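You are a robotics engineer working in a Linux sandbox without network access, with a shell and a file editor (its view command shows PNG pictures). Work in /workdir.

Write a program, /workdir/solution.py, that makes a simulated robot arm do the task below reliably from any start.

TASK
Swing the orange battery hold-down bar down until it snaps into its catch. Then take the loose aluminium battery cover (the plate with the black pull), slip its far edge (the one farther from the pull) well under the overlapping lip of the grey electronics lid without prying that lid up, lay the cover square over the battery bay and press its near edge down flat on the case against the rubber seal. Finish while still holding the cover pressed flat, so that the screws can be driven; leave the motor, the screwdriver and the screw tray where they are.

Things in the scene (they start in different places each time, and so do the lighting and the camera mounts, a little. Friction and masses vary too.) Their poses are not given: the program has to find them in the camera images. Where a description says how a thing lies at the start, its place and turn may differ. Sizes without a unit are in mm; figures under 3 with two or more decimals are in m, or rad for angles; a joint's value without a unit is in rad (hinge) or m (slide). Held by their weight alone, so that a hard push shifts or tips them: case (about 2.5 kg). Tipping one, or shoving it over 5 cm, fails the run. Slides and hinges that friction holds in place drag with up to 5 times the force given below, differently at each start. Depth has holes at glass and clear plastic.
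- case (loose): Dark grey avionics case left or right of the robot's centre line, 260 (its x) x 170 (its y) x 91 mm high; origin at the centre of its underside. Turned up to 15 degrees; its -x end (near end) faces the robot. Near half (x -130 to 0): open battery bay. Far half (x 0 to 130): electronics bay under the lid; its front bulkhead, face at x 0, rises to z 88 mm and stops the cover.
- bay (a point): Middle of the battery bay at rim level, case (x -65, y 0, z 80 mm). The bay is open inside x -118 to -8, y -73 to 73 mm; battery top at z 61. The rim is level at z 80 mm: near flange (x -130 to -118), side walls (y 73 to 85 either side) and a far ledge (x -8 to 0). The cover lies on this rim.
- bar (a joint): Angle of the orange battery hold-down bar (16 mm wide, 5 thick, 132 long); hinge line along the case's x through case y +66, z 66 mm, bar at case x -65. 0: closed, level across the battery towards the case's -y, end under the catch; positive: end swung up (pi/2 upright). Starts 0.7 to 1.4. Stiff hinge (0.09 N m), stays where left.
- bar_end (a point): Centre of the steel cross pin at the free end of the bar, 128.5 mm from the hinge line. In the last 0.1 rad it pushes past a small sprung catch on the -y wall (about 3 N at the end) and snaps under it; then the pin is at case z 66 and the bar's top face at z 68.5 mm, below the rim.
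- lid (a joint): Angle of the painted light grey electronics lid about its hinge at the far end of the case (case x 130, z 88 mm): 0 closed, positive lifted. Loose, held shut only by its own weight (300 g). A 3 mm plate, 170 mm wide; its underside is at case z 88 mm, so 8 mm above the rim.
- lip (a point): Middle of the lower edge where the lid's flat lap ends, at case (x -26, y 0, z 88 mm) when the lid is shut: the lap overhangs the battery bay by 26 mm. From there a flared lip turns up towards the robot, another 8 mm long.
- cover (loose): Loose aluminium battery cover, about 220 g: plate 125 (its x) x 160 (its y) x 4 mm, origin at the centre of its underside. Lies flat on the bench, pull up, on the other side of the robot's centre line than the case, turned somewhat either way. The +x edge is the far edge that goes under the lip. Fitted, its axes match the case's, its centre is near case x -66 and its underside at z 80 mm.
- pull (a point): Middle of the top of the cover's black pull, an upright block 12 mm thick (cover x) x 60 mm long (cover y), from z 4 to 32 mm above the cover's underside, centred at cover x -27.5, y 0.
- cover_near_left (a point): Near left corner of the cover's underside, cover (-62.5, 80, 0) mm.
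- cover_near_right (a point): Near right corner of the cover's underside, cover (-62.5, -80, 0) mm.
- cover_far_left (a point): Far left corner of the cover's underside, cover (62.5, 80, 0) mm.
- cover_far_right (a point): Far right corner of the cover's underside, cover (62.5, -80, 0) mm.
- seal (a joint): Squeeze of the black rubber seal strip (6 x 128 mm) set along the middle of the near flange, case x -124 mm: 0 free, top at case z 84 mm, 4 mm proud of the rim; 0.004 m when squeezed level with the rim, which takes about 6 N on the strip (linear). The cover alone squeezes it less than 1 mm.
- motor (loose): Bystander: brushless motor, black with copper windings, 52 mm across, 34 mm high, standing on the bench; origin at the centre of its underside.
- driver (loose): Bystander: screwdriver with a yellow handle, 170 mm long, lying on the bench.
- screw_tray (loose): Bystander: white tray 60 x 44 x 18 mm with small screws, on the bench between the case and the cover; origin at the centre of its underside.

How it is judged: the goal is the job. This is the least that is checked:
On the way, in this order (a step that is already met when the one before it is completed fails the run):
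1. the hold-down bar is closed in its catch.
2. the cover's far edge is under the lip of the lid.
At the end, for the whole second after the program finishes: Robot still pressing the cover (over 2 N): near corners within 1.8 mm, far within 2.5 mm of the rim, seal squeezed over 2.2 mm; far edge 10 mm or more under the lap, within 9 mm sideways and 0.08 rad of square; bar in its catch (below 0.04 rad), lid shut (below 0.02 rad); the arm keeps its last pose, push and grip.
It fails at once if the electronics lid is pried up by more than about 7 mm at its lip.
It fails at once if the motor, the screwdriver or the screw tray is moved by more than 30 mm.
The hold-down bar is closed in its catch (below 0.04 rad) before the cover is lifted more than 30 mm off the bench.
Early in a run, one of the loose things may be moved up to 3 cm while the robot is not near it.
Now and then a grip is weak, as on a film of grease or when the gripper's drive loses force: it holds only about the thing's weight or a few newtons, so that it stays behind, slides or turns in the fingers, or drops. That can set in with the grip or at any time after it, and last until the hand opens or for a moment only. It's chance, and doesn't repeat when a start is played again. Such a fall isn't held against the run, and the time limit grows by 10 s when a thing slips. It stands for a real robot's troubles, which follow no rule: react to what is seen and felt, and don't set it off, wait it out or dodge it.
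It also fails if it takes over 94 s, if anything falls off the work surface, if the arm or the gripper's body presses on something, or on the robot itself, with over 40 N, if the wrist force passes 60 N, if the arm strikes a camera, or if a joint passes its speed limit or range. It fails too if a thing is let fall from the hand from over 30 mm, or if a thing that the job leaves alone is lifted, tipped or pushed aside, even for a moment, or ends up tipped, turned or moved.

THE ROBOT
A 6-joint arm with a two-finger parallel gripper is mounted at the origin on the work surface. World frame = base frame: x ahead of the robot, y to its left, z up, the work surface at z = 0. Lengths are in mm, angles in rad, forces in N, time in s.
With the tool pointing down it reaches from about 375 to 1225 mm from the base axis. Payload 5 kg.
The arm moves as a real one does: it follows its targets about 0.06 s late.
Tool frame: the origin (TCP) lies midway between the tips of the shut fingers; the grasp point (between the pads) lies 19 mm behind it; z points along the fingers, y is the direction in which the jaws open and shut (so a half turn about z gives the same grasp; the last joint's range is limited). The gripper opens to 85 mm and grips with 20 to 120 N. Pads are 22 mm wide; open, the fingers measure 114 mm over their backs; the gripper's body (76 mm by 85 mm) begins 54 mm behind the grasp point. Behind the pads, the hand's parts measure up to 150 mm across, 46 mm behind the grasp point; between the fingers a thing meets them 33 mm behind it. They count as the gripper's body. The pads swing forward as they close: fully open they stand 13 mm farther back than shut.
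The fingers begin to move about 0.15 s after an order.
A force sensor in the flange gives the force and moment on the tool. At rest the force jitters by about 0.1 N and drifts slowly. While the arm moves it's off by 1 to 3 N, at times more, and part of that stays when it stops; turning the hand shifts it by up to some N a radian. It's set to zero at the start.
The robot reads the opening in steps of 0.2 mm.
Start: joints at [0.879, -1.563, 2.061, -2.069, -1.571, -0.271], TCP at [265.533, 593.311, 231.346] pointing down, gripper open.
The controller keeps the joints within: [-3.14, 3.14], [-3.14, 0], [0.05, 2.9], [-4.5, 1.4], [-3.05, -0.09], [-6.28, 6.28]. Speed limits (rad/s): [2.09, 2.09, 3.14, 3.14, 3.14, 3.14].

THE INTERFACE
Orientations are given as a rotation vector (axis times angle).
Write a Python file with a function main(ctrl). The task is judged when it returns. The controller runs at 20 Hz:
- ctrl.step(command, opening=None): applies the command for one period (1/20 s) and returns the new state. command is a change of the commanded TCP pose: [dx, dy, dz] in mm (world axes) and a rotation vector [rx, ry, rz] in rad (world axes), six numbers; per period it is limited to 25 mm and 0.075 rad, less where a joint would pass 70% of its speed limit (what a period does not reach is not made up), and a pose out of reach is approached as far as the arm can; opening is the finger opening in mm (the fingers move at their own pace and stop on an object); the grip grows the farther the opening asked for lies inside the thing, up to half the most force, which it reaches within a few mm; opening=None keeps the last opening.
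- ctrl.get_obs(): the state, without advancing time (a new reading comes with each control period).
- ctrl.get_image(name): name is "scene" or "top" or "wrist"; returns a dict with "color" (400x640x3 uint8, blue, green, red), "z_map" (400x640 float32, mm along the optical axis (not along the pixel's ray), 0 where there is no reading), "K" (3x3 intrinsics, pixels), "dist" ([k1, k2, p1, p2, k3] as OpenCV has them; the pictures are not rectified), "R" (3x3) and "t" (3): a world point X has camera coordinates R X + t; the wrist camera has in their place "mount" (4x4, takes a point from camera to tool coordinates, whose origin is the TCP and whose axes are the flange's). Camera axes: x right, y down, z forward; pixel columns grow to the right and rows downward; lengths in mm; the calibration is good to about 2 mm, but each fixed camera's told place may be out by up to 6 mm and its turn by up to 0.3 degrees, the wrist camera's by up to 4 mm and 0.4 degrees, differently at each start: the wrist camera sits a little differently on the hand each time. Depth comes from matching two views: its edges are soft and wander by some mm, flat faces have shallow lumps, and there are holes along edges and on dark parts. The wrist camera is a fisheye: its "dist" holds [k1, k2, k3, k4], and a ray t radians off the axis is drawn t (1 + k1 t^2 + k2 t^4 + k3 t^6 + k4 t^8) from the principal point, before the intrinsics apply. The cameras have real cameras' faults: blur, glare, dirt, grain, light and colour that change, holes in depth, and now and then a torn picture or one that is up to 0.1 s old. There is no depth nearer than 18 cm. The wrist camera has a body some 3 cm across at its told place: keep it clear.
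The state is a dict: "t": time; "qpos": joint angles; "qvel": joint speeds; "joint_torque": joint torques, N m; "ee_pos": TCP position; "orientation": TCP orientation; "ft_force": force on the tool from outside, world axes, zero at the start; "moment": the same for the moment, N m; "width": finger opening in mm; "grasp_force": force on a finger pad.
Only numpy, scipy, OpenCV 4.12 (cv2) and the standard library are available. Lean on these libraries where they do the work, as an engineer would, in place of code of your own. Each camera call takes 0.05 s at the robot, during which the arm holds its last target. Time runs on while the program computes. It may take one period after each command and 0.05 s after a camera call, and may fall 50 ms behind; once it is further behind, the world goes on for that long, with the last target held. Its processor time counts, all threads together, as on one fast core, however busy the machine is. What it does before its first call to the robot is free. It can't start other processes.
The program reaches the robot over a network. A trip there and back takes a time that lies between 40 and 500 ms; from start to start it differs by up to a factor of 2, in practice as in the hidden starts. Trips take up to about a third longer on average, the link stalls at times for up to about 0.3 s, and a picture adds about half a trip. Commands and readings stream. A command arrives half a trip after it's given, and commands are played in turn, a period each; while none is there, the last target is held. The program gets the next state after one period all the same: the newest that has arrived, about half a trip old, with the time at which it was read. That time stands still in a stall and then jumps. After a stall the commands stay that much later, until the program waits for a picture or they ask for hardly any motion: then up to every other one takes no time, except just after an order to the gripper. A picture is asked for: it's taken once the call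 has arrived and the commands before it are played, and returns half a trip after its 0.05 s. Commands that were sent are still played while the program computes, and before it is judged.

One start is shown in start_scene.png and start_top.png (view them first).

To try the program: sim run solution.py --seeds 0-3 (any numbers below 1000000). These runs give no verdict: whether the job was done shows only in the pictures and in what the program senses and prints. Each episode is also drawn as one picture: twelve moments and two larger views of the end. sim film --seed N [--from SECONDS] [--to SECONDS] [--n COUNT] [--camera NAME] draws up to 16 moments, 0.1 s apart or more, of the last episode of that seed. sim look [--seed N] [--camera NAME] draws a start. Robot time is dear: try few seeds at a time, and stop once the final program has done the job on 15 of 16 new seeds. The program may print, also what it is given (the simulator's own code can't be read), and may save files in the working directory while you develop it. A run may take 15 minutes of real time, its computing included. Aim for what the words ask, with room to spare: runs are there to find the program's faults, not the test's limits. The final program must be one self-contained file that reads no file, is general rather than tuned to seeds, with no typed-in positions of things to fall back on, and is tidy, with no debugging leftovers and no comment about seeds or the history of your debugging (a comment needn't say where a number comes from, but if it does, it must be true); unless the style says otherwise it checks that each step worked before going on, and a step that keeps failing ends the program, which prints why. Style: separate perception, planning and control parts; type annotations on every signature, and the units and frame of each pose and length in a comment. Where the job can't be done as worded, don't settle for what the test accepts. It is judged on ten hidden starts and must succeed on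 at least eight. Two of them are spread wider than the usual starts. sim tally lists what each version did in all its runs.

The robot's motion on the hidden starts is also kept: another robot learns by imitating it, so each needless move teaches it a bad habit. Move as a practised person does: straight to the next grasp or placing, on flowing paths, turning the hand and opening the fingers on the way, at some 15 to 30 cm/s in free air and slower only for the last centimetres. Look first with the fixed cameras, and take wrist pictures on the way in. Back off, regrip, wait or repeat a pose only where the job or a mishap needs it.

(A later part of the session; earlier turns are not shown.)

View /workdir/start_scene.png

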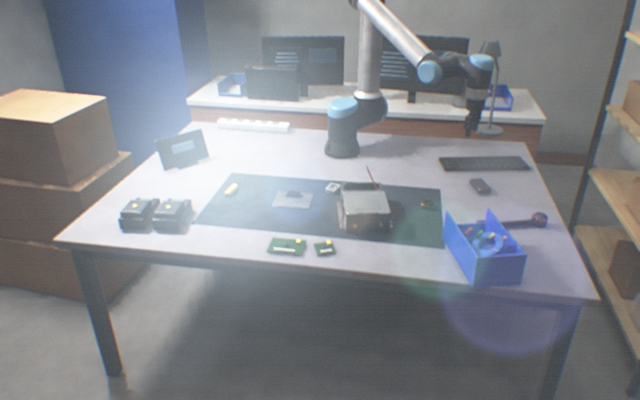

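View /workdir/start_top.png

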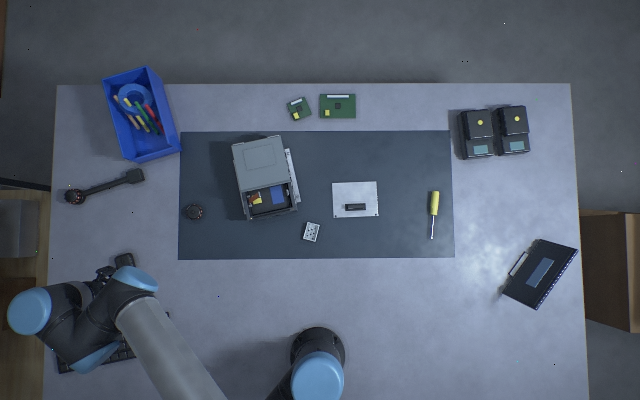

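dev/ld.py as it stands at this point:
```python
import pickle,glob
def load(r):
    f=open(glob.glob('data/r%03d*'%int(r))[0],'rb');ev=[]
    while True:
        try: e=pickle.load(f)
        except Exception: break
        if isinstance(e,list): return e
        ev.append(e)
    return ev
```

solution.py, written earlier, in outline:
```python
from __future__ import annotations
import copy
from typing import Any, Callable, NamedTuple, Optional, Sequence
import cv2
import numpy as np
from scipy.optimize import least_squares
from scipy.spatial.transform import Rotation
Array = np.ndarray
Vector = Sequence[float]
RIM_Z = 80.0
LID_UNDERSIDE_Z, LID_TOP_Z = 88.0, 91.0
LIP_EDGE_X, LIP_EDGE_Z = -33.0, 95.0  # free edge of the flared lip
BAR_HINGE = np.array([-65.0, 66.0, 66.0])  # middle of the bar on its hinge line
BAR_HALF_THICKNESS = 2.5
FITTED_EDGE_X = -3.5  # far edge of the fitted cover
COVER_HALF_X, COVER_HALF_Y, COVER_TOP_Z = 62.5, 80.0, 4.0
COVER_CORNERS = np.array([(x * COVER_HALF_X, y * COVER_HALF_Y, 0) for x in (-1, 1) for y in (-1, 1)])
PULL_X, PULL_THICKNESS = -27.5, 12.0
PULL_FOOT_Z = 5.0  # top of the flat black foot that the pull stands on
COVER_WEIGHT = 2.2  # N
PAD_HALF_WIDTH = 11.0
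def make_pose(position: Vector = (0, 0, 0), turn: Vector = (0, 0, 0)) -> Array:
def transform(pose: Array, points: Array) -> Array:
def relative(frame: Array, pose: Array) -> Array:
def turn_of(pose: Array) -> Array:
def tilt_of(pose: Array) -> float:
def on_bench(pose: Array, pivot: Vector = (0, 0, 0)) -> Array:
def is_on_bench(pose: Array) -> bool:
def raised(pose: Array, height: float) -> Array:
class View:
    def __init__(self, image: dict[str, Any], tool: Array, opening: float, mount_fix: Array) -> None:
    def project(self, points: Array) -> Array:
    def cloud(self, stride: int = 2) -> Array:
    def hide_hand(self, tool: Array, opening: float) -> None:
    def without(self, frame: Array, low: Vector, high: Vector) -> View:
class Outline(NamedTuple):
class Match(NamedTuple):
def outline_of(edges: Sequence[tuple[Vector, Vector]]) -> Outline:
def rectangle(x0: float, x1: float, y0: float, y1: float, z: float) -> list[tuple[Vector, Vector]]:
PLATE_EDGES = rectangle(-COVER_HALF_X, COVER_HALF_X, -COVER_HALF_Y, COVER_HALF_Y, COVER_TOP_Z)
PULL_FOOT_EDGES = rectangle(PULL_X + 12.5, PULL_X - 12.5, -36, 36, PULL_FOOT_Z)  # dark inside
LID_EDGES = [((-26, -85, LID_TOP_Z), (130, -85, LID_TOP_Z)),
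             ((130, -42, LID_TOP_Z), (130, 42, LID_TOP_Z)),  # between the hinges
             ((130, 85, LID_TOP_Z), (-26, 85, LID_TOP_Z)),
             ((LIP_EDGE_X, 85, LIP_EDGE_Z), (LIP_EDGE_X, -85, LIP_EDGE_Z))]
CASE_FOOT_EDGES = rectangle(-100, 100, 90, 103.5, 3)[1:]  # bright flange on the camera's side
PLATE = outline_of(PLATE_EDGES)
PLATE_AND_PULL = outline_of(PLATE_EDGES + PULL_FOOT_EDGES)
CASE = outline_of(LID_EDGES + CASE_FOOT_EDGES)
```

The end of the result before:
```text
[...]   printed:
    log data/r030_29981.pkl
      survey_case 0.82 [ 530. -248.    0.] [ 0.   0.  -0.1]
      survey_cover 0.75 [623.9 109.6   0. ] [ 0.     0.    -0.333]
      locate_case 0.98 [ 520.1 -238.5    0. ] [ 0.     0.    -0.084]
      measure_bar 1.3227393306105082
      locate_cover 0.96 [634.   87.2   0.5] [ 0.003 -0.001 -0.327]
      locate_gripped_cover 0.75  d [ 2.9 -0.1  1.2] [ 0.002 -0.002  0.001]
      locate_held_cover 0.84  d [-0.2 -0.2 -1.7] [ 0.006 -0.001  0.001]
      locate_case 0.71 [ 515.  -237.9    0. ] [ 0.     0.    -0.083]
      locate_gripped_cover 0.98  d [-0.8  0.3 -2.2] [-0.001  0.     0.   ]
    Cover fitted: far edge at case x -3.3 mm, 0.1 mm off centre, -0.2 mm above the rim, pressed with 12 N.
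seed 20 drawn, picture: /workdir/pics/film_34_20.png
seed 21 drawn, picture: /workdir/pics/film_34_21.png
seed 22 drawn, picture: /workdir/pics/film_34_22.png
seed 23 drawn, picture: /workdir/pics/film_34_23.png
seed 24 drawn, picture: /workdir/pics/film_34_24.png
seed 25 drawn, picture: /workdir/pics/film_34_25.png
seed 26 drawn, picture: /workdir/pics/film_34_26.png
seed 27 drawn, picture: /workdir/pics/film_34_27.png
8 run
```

```bash
cd /workdir; sim film --seed 21 --from 3.5 --to 9 --n 12 --camera wrist; cat > dev/chk.py <<'E'
import sys; sys.path.insert(0,'dev'); sys.path.insert(0,'.')
import cv2,numpy as np
from ld import load
ims=[]
plot=np.full((500,1920,3),255,np.uint8)
for n,r in enumerate(map(int,sys.argv[1:])):
    ev=load(r); k=[i for i,e in enumerate(ev) if e[0]=='img']
    im=ev[k[-1]][2]['color'][80:310,210:530]; im=(255*np.clip(im/np.percentile(im,97),0,1)**.6).astype(np.uint8); ims.append(cv2.resize(im,None,fx=1.5,fy=1.5,interpolation=cv2.INTER_CUBIC))
    seg=lambda a,b:[e[3] for e in ev[k[a]:k[b]] if e[0]=='step']
    f=lambda a,b,f0:max(np.linalg.norm(o['ft_force']-f0) for o in seg(a,b))
    t=seg(4,5); f0=ev[k[4]][3]['ft_force']; tuck=[np.linalg.norm(o['ft_force']-f0) for o in t if o['ee_pos'][2]>90.5]
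    print(r,'pics',len(k),'bar %.1f approach %.1f carry %.1f tuck %.1f'%(f(1,2,ev[k[1]][3]['ft_force']),f(2,3,ev[k[2]][3]['ft_force']),f(3,4,ev[k[4]][3]['ft_force']),max(tuck)),'min r %.0f'%min(np.hypot(*e[3]['ee_pos'][:2]) for e in ev if e[0]=='step'))
    if n<2:
        S=[e[3] for e in ev if e[0] in('step','img')]; T=np.array([o['t'] for o in S]); P=np.array([o['ee_pos'] for o in S]); g=np.arange(0,T[-1],.1)
        Pi=np.stack([np.interp(g,T,P[:,i]) for i in range(3)],1); v=np.linalg.norm(np.diff(Pi,axis=0),axis=1)/.1
        cv2.polylines(plot,[np.c_[g[1:]*90,240+250*n-v*.7].astype(np.int32)],False,(0,0,200),2); cv2.polylines(plot,[np.c_[g*90,240+250*n-Pi[:,2]*.7].astype(np.int32)],False,(200,0,0),1)
while len(ims)%4: ims.append(ims[0]*0)
cv2.imwrite('pics/a.png',np.vstack([np.hstack(ims[i:i+4]) for i in range(0,len(ims),4)]+[plot]))
E
python3 dev/chk.py 23 24 25 26 27 28 29 30
```

View /workdir/pics/a.png

View /workdir/pics/film_34_21.png

```text
picture: /workdir/pics/part_3_21.png
23 pics 6 bar 15.6 approach 2.6 carry 3.4 tuck 1.6 min r 430
24 pics 6 bar 18.3 approach 2.1 carry 6.4 tuck 1.5 min r 385
25 pics 6 bar 16.4 approach 2.8 carry 7.1 tuck 1.5 min r 397
26 pics 6 bar 19.6 approach 2.2 carry 5.0 tuck 1.6 min r 395
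27 pics 6 bar 18.1 approach 3.4 carry 3.7 tuck 1.6 min r 418
28 pics 6 bar 13.9 approach 3.1 carry 3.8 tuck 1.2 min r 385
29 pics 6 bar 16.8 approach 2.3 carry 5.4 tuck 1.1 min r 422
30 pics 6 bar 17.6 approach 3.1 carry 3.4 tuck 1.6 min r 401
```

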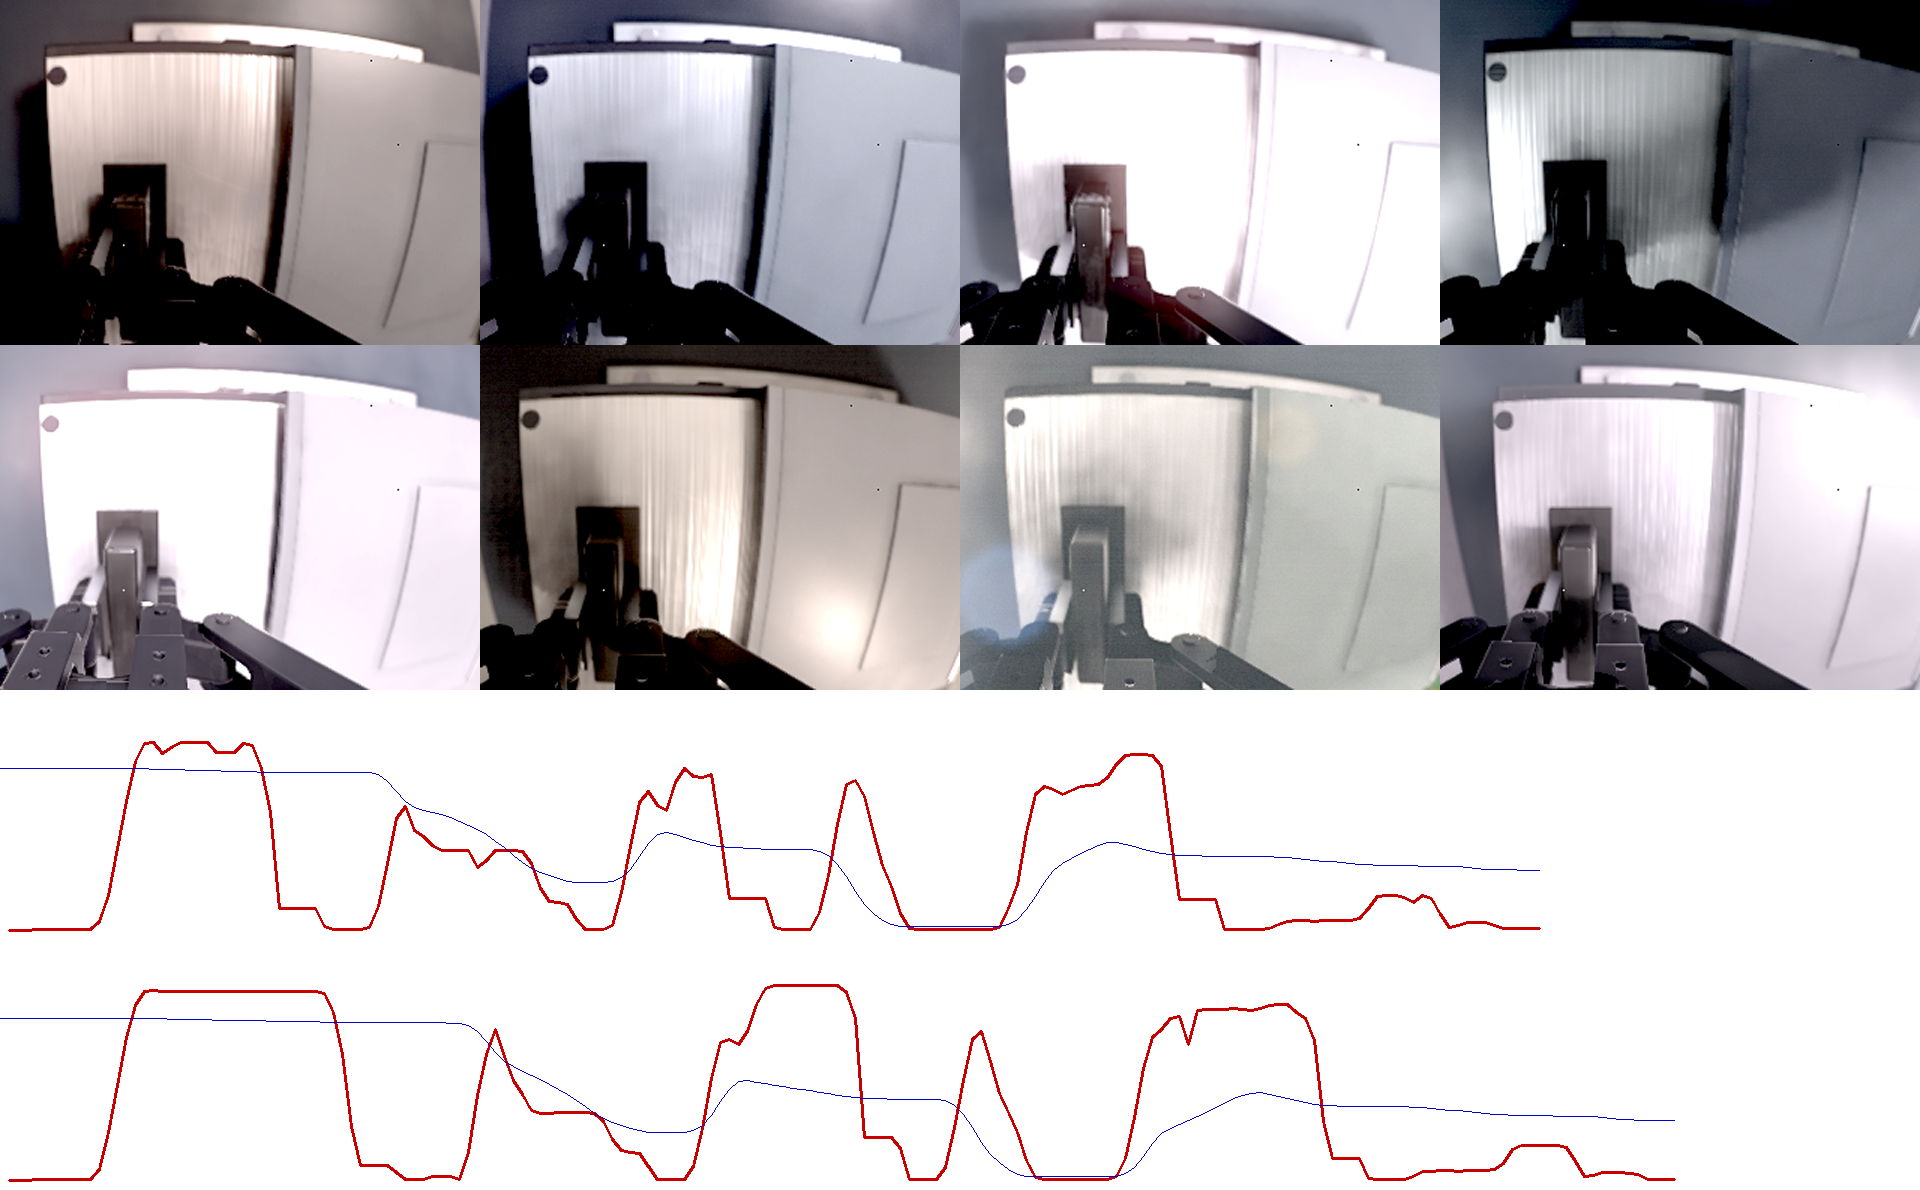

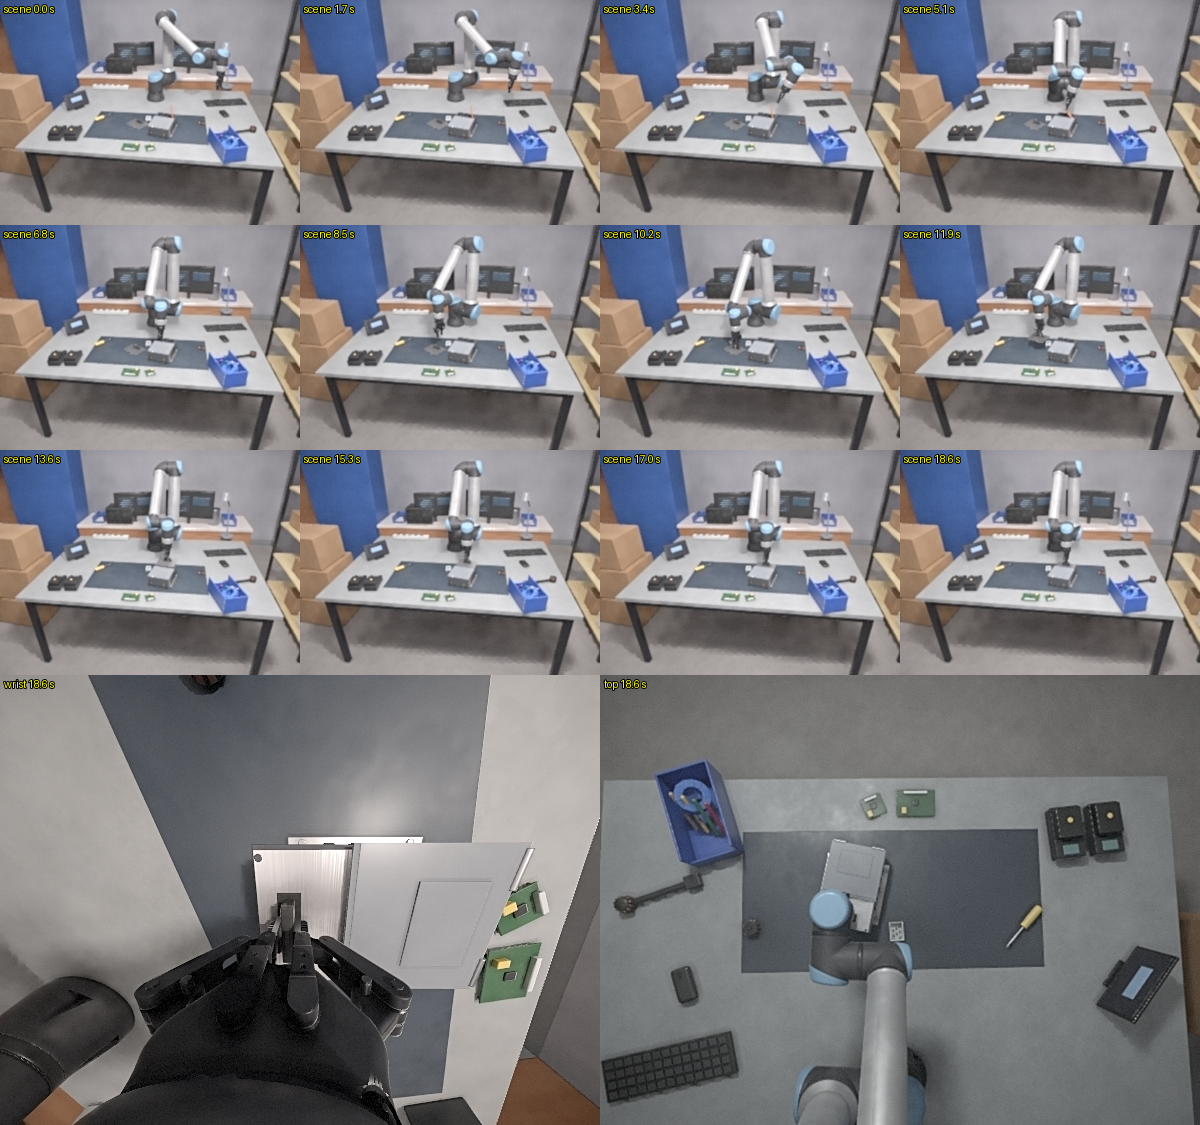

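```bash
cd /workdir; cat > dev/t8.py <<'E'
import sys; sys.path.insert(0,'.'); sys.path.insert(0,'dev')
from solution import *
from ld import load
for r in list(range(0,15))+[19,21]+list(range(23,31)):
    e=[e for e in load(r) if e[0]=='img'][0]; v=View(e[2],np.eye(4),85,np.eye(4)); c=survey_case(v); k=survey_cover(v,c.pose)
    ro=search_outline(v.without(c.pose,(-135,-90,0),(135,90,91)),PLATE_AND_PULL,WORKSPACE,WORKSPACE_REACH,np.pi/2,6.)
    v2=v.without(k.pose,(-75,-92,0),(75,92,5)); ro2=search_outline(v2.without(c.pose,(-135,-90,0),(135,90,91)),PLATE_AND_PULL,WORKSPACE,WORKSPACE_REACH,np.pi/2,6.); k2=survey_cover(v2,c.pose)
    v3=copy.copy(v); v3.depth=v.depth*v.without(c.pose,(-150,-100,0),(150,100,91)).clear
    print(r,'case %.2f false %.2f | cover rough %.2f false %.2f fine %.2f false %.2f'%(c.score,survey_case(v3).score,ro.score,ro2.score,k.score,k2.score),k2.pose[:2,3].round())
E
python3 dev/t8.py
cat solution.py > dev/reach.py; cat >> dev/reach.py <<'E'
def main(ctrl):
    r=Robot(ctrl)
    for p,yaw,lean in (((380,120,230),0,0),((310,110,104),-.35,0),((300,0,120),0,0),((310,-110,104),.35,0),((330,-20,225),.35,.45)):
        r.move([Waypoint(hand_pose(make_pose(p,(0,0,yaw)),(0,0,0),lean),250.)]); r.hold(.5); print(p,(r.tool[:3,3]-p).round(2),r.state['qpos'].round(2),r.state['ft_force'].round(1))
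E
sim run dev/reach.py --seeds 10; sed -n '/^# Control/,$p' solution.py
```

```text
0 case 0.79 false 0.45 | cover rough 0.77 false 0.30 fine 0.78 false 0.23 [875. -51.]
1 case 0.83 false 0.44 | cover rough 0.71 false 0.29 fine 0.73 false 0.21 [882. -41.]
2 case 0.80 false 0.46 | cover rough 0.72 false 0.27 fine 0.74 false 0.23 [608. 555.]
3 case 0.84 false 0.44 | cover rough 0.73 false 0.28 fine 0.75 false 0.26 [602. 549.]
4 case 0.83 false 0.44 | cover rough 0.75 false 0.31 fine 0.75 false 0.26 [626. 549.]
5 case 0.87 false 0.44 | cover rough 0.74 false 0.35 fine 0.75 false 0.31 [896.  63.]
6 case 0.84 false 0.44 | cover rough 0.71 false 0.29 fine 0.72 false 0.21 [872. -48.]
7 case 0.83 false 0.45 | cover rough 0.74 false 0.29 fine 0.76 false 0.27 [584. 549.]
8 case 0.82 false 0.44 | cover rough 0.76 false 0.28 fine 0.77 false 0.26 [905.  63.]
9 case 0.85 false 0.44 | cover rough 0.68 false 0.29 fine 0.70 false 0.25 [614. 552.]
10 case 0.86 false 0.45 | cover rough 0.76 false 0.30 fine 0.78 false 0.27 [902.  66.]
11 case 0.87 false 0.45 | cover rough 0.62 false 0.25 fine 0.64 false 0.24 [896.  66.]
12 case 0.83 false 0.42 | cover rough 0.77 false 0.27 fine 0.78 false 0.23 [863. 503.]
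13 case 0.81 false 0.44 | cover rough 0.75 false 0.28 fine 0.77 false 0.25 [908.  66.]
14 case 0.82 false 0.44 | cover rough 0.72 false 0.28 fine 0.73 false 0.26 [590. 558.]
19 case 0.82 false 0.45 | cover rough 0.72 false 0.26 fine 0.75 false 0.21 [608. 555.]
21 case 0.87 false 0.43 | cover rough 0.73 false 0.28 fine 0.74 false 0.25 [566. 546.]
23 case 0.86 false 0.46 | cover rough 0.73 false 0.28 fine 0.73 false 0.21 [911.  72.]
24 case 0.83 false 0.45 | cover rough 0.76 false 0.28 fine 0.78 false 0.25 [867. 507.]
25 case 0.84 false 0.46 | cover rough 0.70 false 0.29 fine 0.72 false 0.26 [905. -66.]
26 case 0.84 false 0.44 | cover rough 0.73 false 0.32 fine 0.75 false 0.28 [284. 559.]
27 case 0.83 false 0.44 | cover rough 0.76 false 0.31 fine 0.78 false 0.24 [ 752. -555.]
28 case 0.84 false 0.43 | cover rough 0.71 false 0.27 fine 0.70 false 0.22 [853. 501.]
29 case 0.86 false 0.42 | cover rough 0.74 false 0.29 fine 0.76 false 0.27 [893.  66.]
30 case 0.82 false 0.44 | cover rough 0.72 false 0.28 fine 0.75 false 0.24 [863. 497.]
seed 10: ran (11.22 s)
  peaks (forces smoothed over 0.04 s; joint_speed as a share of its limit): {'wrist_N': 3.97, 'joint_speed': 0.43}
  printed:
    (380, 120, 230) [ 0.04 -0.06 -0.01] [-0.15 -2.08  2.43 -1.92 -1.57 -1.72] [-0.  -0.7 -0.2]
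    (310, 110, 104) [-0.12  0.02 -0.11] [-0.22 -2.12  2.69 -2.14 -1.57 -1.44] [-0.1 -0.7  0.2]
    (300, 0, 120) [ 0.15  0.8  -0.05] [-0.62 -2.27  2.7  -2.01 -1.57 -2.18] [-0.5 -1.6 -0.5]
    (310, -110, 104) [-0.   -0.05 -0.01] [-0.9  -2.12  2.69 -2.14 -1.57 -2.82] [ 0.  -1.8 -0.1]
    (330, -20, 225) [ 0.04  0.05 -0.06] [-0.28 -2.3   2.63 -2.18 -1.93 -2.25] [ 0.3 -2.7  0.3]
seed 10 drawn, picture: /workdir/pics/film_35_10.png
1 run
# Control
# ==================================================================================================

ATTEMPTS = 3  # of a picture or of the bar
COVER_ATTEMPTS = 5
KNOCK_FORCE = 30.0  # N of unexpected force that stops a move
TOUCH_FORCE = 5.0  # N that stop the cover on its way under the lip, where it should touch nothing
PRESS_FORCE = 16.0  # N between the cover and the case, about twice what squeezes the seal flat
PRESS_RANGE = (11.0, 27.0)  # N
ARM_STIFFNESS = 20.0  # N/mm against a hard stop
SINK_LIMIT, TURN_LIMIT = 2.5, 0.04  # mm and rad that the cover may seem to move in a sound grip
SEATED_GAP = 0.8  # mm that the cover's corners may be off the rim


class Mishap(Exception):
    """A step went wrong and may be tried again; the message says how."""


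class Knock(Mishap):
    """The tool met a force that it should not have."""


class Slip(Mishap):
    """The cover is still between the pads, but is moving or has moved there."""


class JobFailed(Exception):
    """The job cannot be finished; the message says why."""


class Robot:
    """The arm, the gripper and the cameras."""

    def __init__(self, ctrl: Any) -> None:
        self.ctrl = ctrl
        self.state = ctrl.get_obs()
        self.target = self.tool  # TCP pose last ordered
        self.force_zero = np.zeros(3)  # N, world axes
        self.sound_grip = 0.0  # N on a pad when the cover's pose in the hand was last known
        self.mount_fix = np.eye(4)  # tool frame: from the wrist camera's told place to its real one

    @property
    def tool(self) -> Array:
        """TCP pose in the newest reading."""
        return make_pose(self.state["ee_pos"], self.state["orientation"])

    @property
    def force(self) -> Array:
        """Force (N, world axes) on the tool since the last `tare`."""
        return self.state["ft_force"] - self.force_zero

    def tare(self) -> None:
        """Count forces from the present reading."""
        self.force_zero = np.array(self.state["ft_force"])

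    def step(self, pose: Array, opening: Optional[float] = None) -> None:
        """Order a TCP pose and a finger opening (mm) for one period."""
        command = np.r_[pose[:3, 3] - self.target[:3, 3], turn_of(pose @ np.linalg.inv(self.target))]
        self.state = self.ctrl.step(command, opening)
        self.target = pose

    def hold(self, seconds: float, opening: Optional[float] = None) -> None:
        """Keep the arm still, with an order (mm) to the fingers."""
        for _ in range(round(seconds / PERIOD)):
            self.step(self.target, opening)

    def wait_for(self, condition: Callable[[], bool], seconds: float) -> bool:
        """Keep the arm still until the readings meet a condition; False if they do not in time."""
        for _ in range(round(seconds / PERIOD)):
            if condition():
                return True
            self.step(self.target)
        return condition()

    def move(self, waypoints: Sequence[Waypoint], *checks: Callable[[], None]) -> None:
        """Make one flowing move; if a check raises a Mishap on the way, stop and pass it on.

        Readings come late, so after a Knock, or in a slow move, the arm goes back to where the
        trouble was first felt.
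        """
        stride = np.zeros(3)  # mm per period, world axes
        try:
            for pose, opening in trajectory(self.target, waypoints):
                stride = pose[:3, 3] - self.target[:3, 3]
                self.step(pose, opening)
                for check in checks:
                    check()
        except Mishap as mishap:
            periods = int(np.linalg.norm(stride) / (2 * ACCELERATION * PERIOD ** 2))
            if isinstance(mishap, Knock) or periods == 0:
                self.move([Waypoint(self.tool, 100.0)])
            else:
                for share in np.linspace(1, 0, periods + 2)[1:-1]:
                    self.step(make_pose(share * stride) @ self.target)
            raise

    def look(self, camera: str = "wrist") -> View:
        """Take a picture once the arm has come to rest; this also brings the readings up to date."""
        if camera == "wrist":
            self.hold(0.1)
        image = self.ctrl.get_image(camera)
        self.state = self.ctrl.get_obs()
        return View(image, self.tool, self.state["width"], self.mount_fix)

    def find(self, locate: Callable[[View], Match], camera: str = "wrist") -> tuple[Match, View]:
        """Take pictures until one gives a believable match; returns the last try."""
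        for _ in range(ATTEMPTS):
            view = self.look(camera)
            match = locate(view)
            if match.score >= MIN_SCORE:
                break
        return match, view

    def check_no_knock(self, limit: float = KNOCK_FORCE) -> None:
        """Raise a Knock if the tool meets more than `limit` (N)."""
        if np.linalg.norm(self.force) > limit:
            raise Knock(f"the tool met {np.linalg.norm(self.force):.0f} N")

    def check_no_touch(self) -> None:
        """Raise a Knock if the tool meets even a light force."""
        self.check_no_knock(TOUCH_FORCE)

    def check_holding(self) -> None:
        """Raise a Mishap if there is nothing between the pads."""
        if self.state["grasp_force"] < 0.2 and self.state["width"] < GRIP_OPENING + 0.2:
            raise Mishap("the cover is not between the fingers")

    def check_no_slip(self) -> None:
        """Raise a Slip if the grip eases, as it does when the pull slides towards the fingertips."""
        self.check_holding()
        if self.state["grasp_force"] < 0.88 * self.sound_grip:
            raise Slip("the grip has eased")


def survey(robot: Robot) -> tuple[Array, Array]:
    """Rough poses of the case and the cover, from the top camera."""
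    for _ in range(ATTEMPTS):
        view = robot.look("top")
        case = survey_case(view)
        cover = survey_cover(view, case.pose)
        if min(case.score, cover.score) >= MIN_SCORE:
            break
    if case.score < MIN_SCORE:
        raise JobFailed("the top camera does not show the case")
    return case.pose, cover.pose


def close_bar(robot: Robot, case: Array) -> Array:
    """Push the bar into its catch and feel it reach its stop; returns the case's measured pose."""
    closed_z = BAR_HINGE[2] + BAR_HALF_THICKNESS  # mm, world frame
    for _ in range(ATTEMPTS):
        robot.move(plan_to_bar(case, robot.target))
        match, view = robot.find(lambda view: locate_case(view, case))
        if match.score < MIN_SCORE:
            print("The wrist camera does not show the case where the top camera did.")
            case = robot.find(survey_case, "top")[0].pose
            continue
        case = match.pose
        angle = measure_bar(view, case)
        robot.tare()
        try:
            robot.move(plan_bar_sweep(case, 1.45 if angle is None else angle), robot.check_no_knock)
            if robot.wait_for(lambda: robot.tool[2, 3] < closed_z + 0.8 and robot.force[2] > 3.0, 1.5):
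                return case
            print("The bar was not felt at its stop.")
        except Mishap as mishap:
            print(f"Closing the bar: {mishap}.")
    raise JobFailed("the hold-down bar does not close")


def approach_cover(robot: Robot, case: Array, guess: Array) -> Array:
    """Go from the bar to the cover; returns the cover's measured pose."""
    robot.move(plan_to_cover(guess, robot.target))
    match = locate_cover(robot.look(), guess)
    if match.score >= MIN_SCORE:
        return on_bench(match.pose)
    print("The cover is not where the top camera showed it.")
    return search_for_cover(robot, case, guess)


def search_for_cover(robot: Robot, case: Array, near: Array) -> Array:
    """Look for the cover around a pose, then from higher up, then with the top camera."""
    for attempt, height in enumerate((170.0, 260.0, 170.0)):  # mm, world z of the TCP
        if attempt == 2:
            robot.move(plan_search(case, robot.target, 260.0))
            near = survey_cover(robot.look("top"), case).pose
        robot.move(plan_search(near, robot.target, height))
        match = locate_fallen_cover(robot.look(), case, near)
        if match.score >= MIN_SCORE + 0.1:
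            return match.pose
    raise JobFailed("the cover cannot be found with its pull up")


def close_on_pull(robot: Robot) -> View:
    """Close the fingers, afresh if the grip is weak; returns a picture of the gripped cover."""
    for _ in range(ATTEMPTS):
        robot.hold(0.35, GRIP_OPENING)
        view = robot.look()
        if robot.wait_for(lambda: robot.state["grasp_force"] > 7.0, 0.4):
            robot.sound_grip = robot.state["grasp_force"]
            return view
        robot.check_holding()
        print("The grip is weak; gripping again.")
        robot.hold(0.3, LOOSE_OPENING)
    raise Mishap("the fingers get no firm grip on the pull")


def grasp_cover(robot: Robot, case: Array, cover: Array) -> Array:
    """Grip the pull; returns `held`."""
    flat_on_bench = is_on_bench(cover)
    robot.tare()
    robot.move(plan_grasp(cover, 0.0 if flat_on_bench else 4.0), robot.check_no_knock)
    view = beside_lid(close_on_pull(robot), case, cover)
    held = relative(robot.tool, cover)
    if not flat_on_bench:
        match = locate_held_cover(view, cover)
        return relative(robot.tool, match.pose) if match.score >= MIN_SCORE else held

    # The bench and the jaws fix the cover in the hand, all but its place along the pull,
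    # so the rest of what the picture shows amiss is the error of the camera's mount.
    match = locate_gripped_cover(view, robot.tool @ full_grip(held))
    if match.score < MIN_SCORE:
        return full_grip(held)
    seen = relative(robot.tool, match.pose)
    robot.mount_fix = full_grip(seen) @ np.linalg.inv(seen) @ robot.mount_fix
    return full_grip(seen)


def sink_and_turn(held: Array, other: Array) -> tuple[float, float]:
    """How far the pull has sunk (mm) and turned (rad) from one `held` to another."""
    change = relative(held, other)
    pull = np.array([PULL_X, 0.0, 0.0])  # mm, cover frame
    return float(-transform(change, pull)[2]), float(np.linalg.norm(turn_of(change)))


def look_at_grip(robot: Robot, held: Array) -> tuple[Optional[Array], View]:
    """Measure `held` anew (None if the picture does not tell); also returns the picture."""
    def locate(view: View) -> Match:
        robot.check_holding()
        return locate_held_cover(view, robot.tool @ held)

    match, view = robot.find(locate)
    robot.sound_grip = robot.state["grasp_force"]
    if match.score < MIN_SCORE:
        return None, view
    seen = relative(robot.tool, match.pose)
    sink, turn = sink_and_turn(held, seen)
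    if sink < SINK_LIMIT and turn < TURN_LIMIT:
        return held @ make_pose((0, relative(held, seen)[1, 3], 0)), view
    print(f"The cover has sunk {sink:.0f} mm and turned {turn:.2f} rad in the fingers.")
    return seen, view


def carry_cover(robot: Robot, case: Array, held: Array) -> tuple[Array, Array]:
    """Bring the cover to the lip; returns `case` and `held` as measured there in one picture."""
    lowest = full_grip(held) @ make_pose((0, 0, -24))  # hanging by the top of its pull
    for _ in range(ATTEMPTS):
        try:
            robot.move(plan_carry(case, held, robot.target), robot.check_no_slip)
            break
        except Slip:
            seen = look_at_grip(robot, held)[0]
            held = lowest if seen is None else seen
    else:
        robot.move(plan_carry(case, lowest, robot.target), robot.check_holding)

    seen, view = look_at_grip(robot, held)
    robot.tare()
    cover = robot.tool @ (held if seen is None else seen)
    margin = np.array([COVER_HALF_X + 1, COVER_HALF_Y + 1, 0])  # mm, cover frame
    match = locate_case(view.without(cover, -margin, margin + (0, 0, COVER_TOP_Z)), case)
    if match.score >= MIN_SCORE:
        case = match.pose
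    else:
        print("The lid is hard to see; keeping the case's pose from the bar.")
    if seen is None:
        robot.move(plan_landing(case, full_grip(held)), robot.check_no_touch)
        raise Mishap("the cover's pose in the hand is unclear")
    return case, seen


def retake_pull(robot: Robot, case: Array, held: Array) -> Array:
    """Grip the laid cover afresh, square and deep, and press it; returns `held`."""
    held = full_grip(held)
    robot.hold(0.2, LOOSE_OPENING)
    robot.move([Waypoint(carry_pose(case, held, (FITTED_EDGE_X, 0, RIM_Z), 0.0), 40.0)])
    robot.hold(0.25, GRIP_OPENING)
    robot.move([Waypoint(raised(robot.target, -PRELOAD), 8.0)])
    return held


def tuck_cover(robot: Robot, case: Array, held: Array) -> Array:
    """Slide the cover under the lip and press it onto the rim; returns `held`."""
    if is_under_lip(case, robot.target @ held):
        checks = robot.check_holding, robot.check_no_knock
    else:
        checks = robot.check_no_slip, robot.check_no_touch
    robot.move(plan_tuck(case, held, robot.target), *checks)
    sink, turn = sink_and_turn(full_grip(held), held)
    grip_is_true = sink < 1.0 and turn < 0.01
    robot.move(plan_lay_down(case, held, -PRELOAD if grip_is_true else 1.5), robot.check_no_knock)
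    return held if grip_is_true else retake_pull(robot, case, held)


def gap_under(case: Array, cover: Array) -> float:
    """Height (mm) of the cover's highest corner above the rim."""
    return float(transform(relative(case, cover), COVER_CORNERS)[:, 2].max() - RIM_Z)


def press_cover(robot: Robot, case: Array, held: Array) -> None:
    """Trim the push on the cover until it is felt flat on the rim, then see that it is centred."""
    for _ in range(2 * ATTEMPTS):
        view = robot.look()
        robot.check_holding()
        push, gap = robot.force[2], gap_under(case, robot.tool @ held)  # N, mm
        if gap > SEATED_GAP and push > PRESS_RANGE[0]:
            print("The cover has sunk in the fingers; gripping again.")
            held = retake_pull(robot, case, held)
        elif gap < -2 * SEATED_GAP:
            raise Mishap("the rim is not under the cover")
        elif PRESS_RANGE[0] < push < PRESS_RANGE[1]:
            break
        else:
            trim = np.clip((push - PRESS_FORCE) / ARM_STIFFNESS, -0.6, 0.8)  # mm, upwards
            robot.move([Waypoint(raised(robot.target, trim), 8.0)])
    else:
        raise Mishap(f"the cover does not seat ({gap:.1f} mm above the rim at {push:.0f} N)")

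    # The jaws tell how far the cover is under the lap, the picture where it is sideways.
    cover = robot.tool @ held
    match = locate_gripped_cover(beside_lid(view, case, cover), cover)
    if match.score >= GOOD_SCORE:
        cover = cover @ make_pose((0, relative(cover, match.pose)[1, 3], 0))
    edge_x, aside, _ = transform(relative(case, cover), np.array([COVER_HALF_X, 0, 0]))  # mm
    report = (f"far edge at case x {edge_x:.1f} mm, {aside:.1f} mm off centre, "
              f"{gap:.1f} mm above the rim, pressed with {push:.0f} N")
    if abs(edge_x - FITTED_EDGE_X) > 5.0 or abs(aside) > 5.0:
        raise Mishap(f"the cover is out of place ({report})")
    print(f"Cover fitted: {report}.")


def fit_cover(robot: Robot, case: Array, cover: Array) -> None:
    """Take the cover and fit it; after a mishap, find it again and go on from where it lies."""
    for attempts_left in reversed(range(COVER_ATTEMPTS)):
        held = None
        try:
            held = grasp_cover(robot, case, cover)
            if is_under_lip(case, robot.target @ held):
                robot.force_zero[2] -= COVER_WEIGHT  # as if the cover hung free in the hand
            else:
                case, held = carry_cover(robot, case, held)
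            held = tuck_cover(robot, case, held)
            press_cover(robot, case, held)
            return
        except Mishap as mishap:
            print(f"Fitting the cover: {mishap}.")
            if attempts_left:
                near = cover if held is None else robot.tool @ held
                robot.hold(0.25, APPROACH_OPENING)
                cover = search_for_cover(robot, case, near)
    raise JobFailed("the cover could not be fitted")


def main(ctrl: Any) -> None:
    """Do the job, and return still pressing the cover."""
    robot = Robot(ctrl)
    try:
        case, cover = survey(robot)
        case = close_bar(robot, case)
        fit_cover(robot, case, approach_cover(robot, case, cover))
    except JobFailed as failure:
        print(f"Stopped: {failure}.")
```

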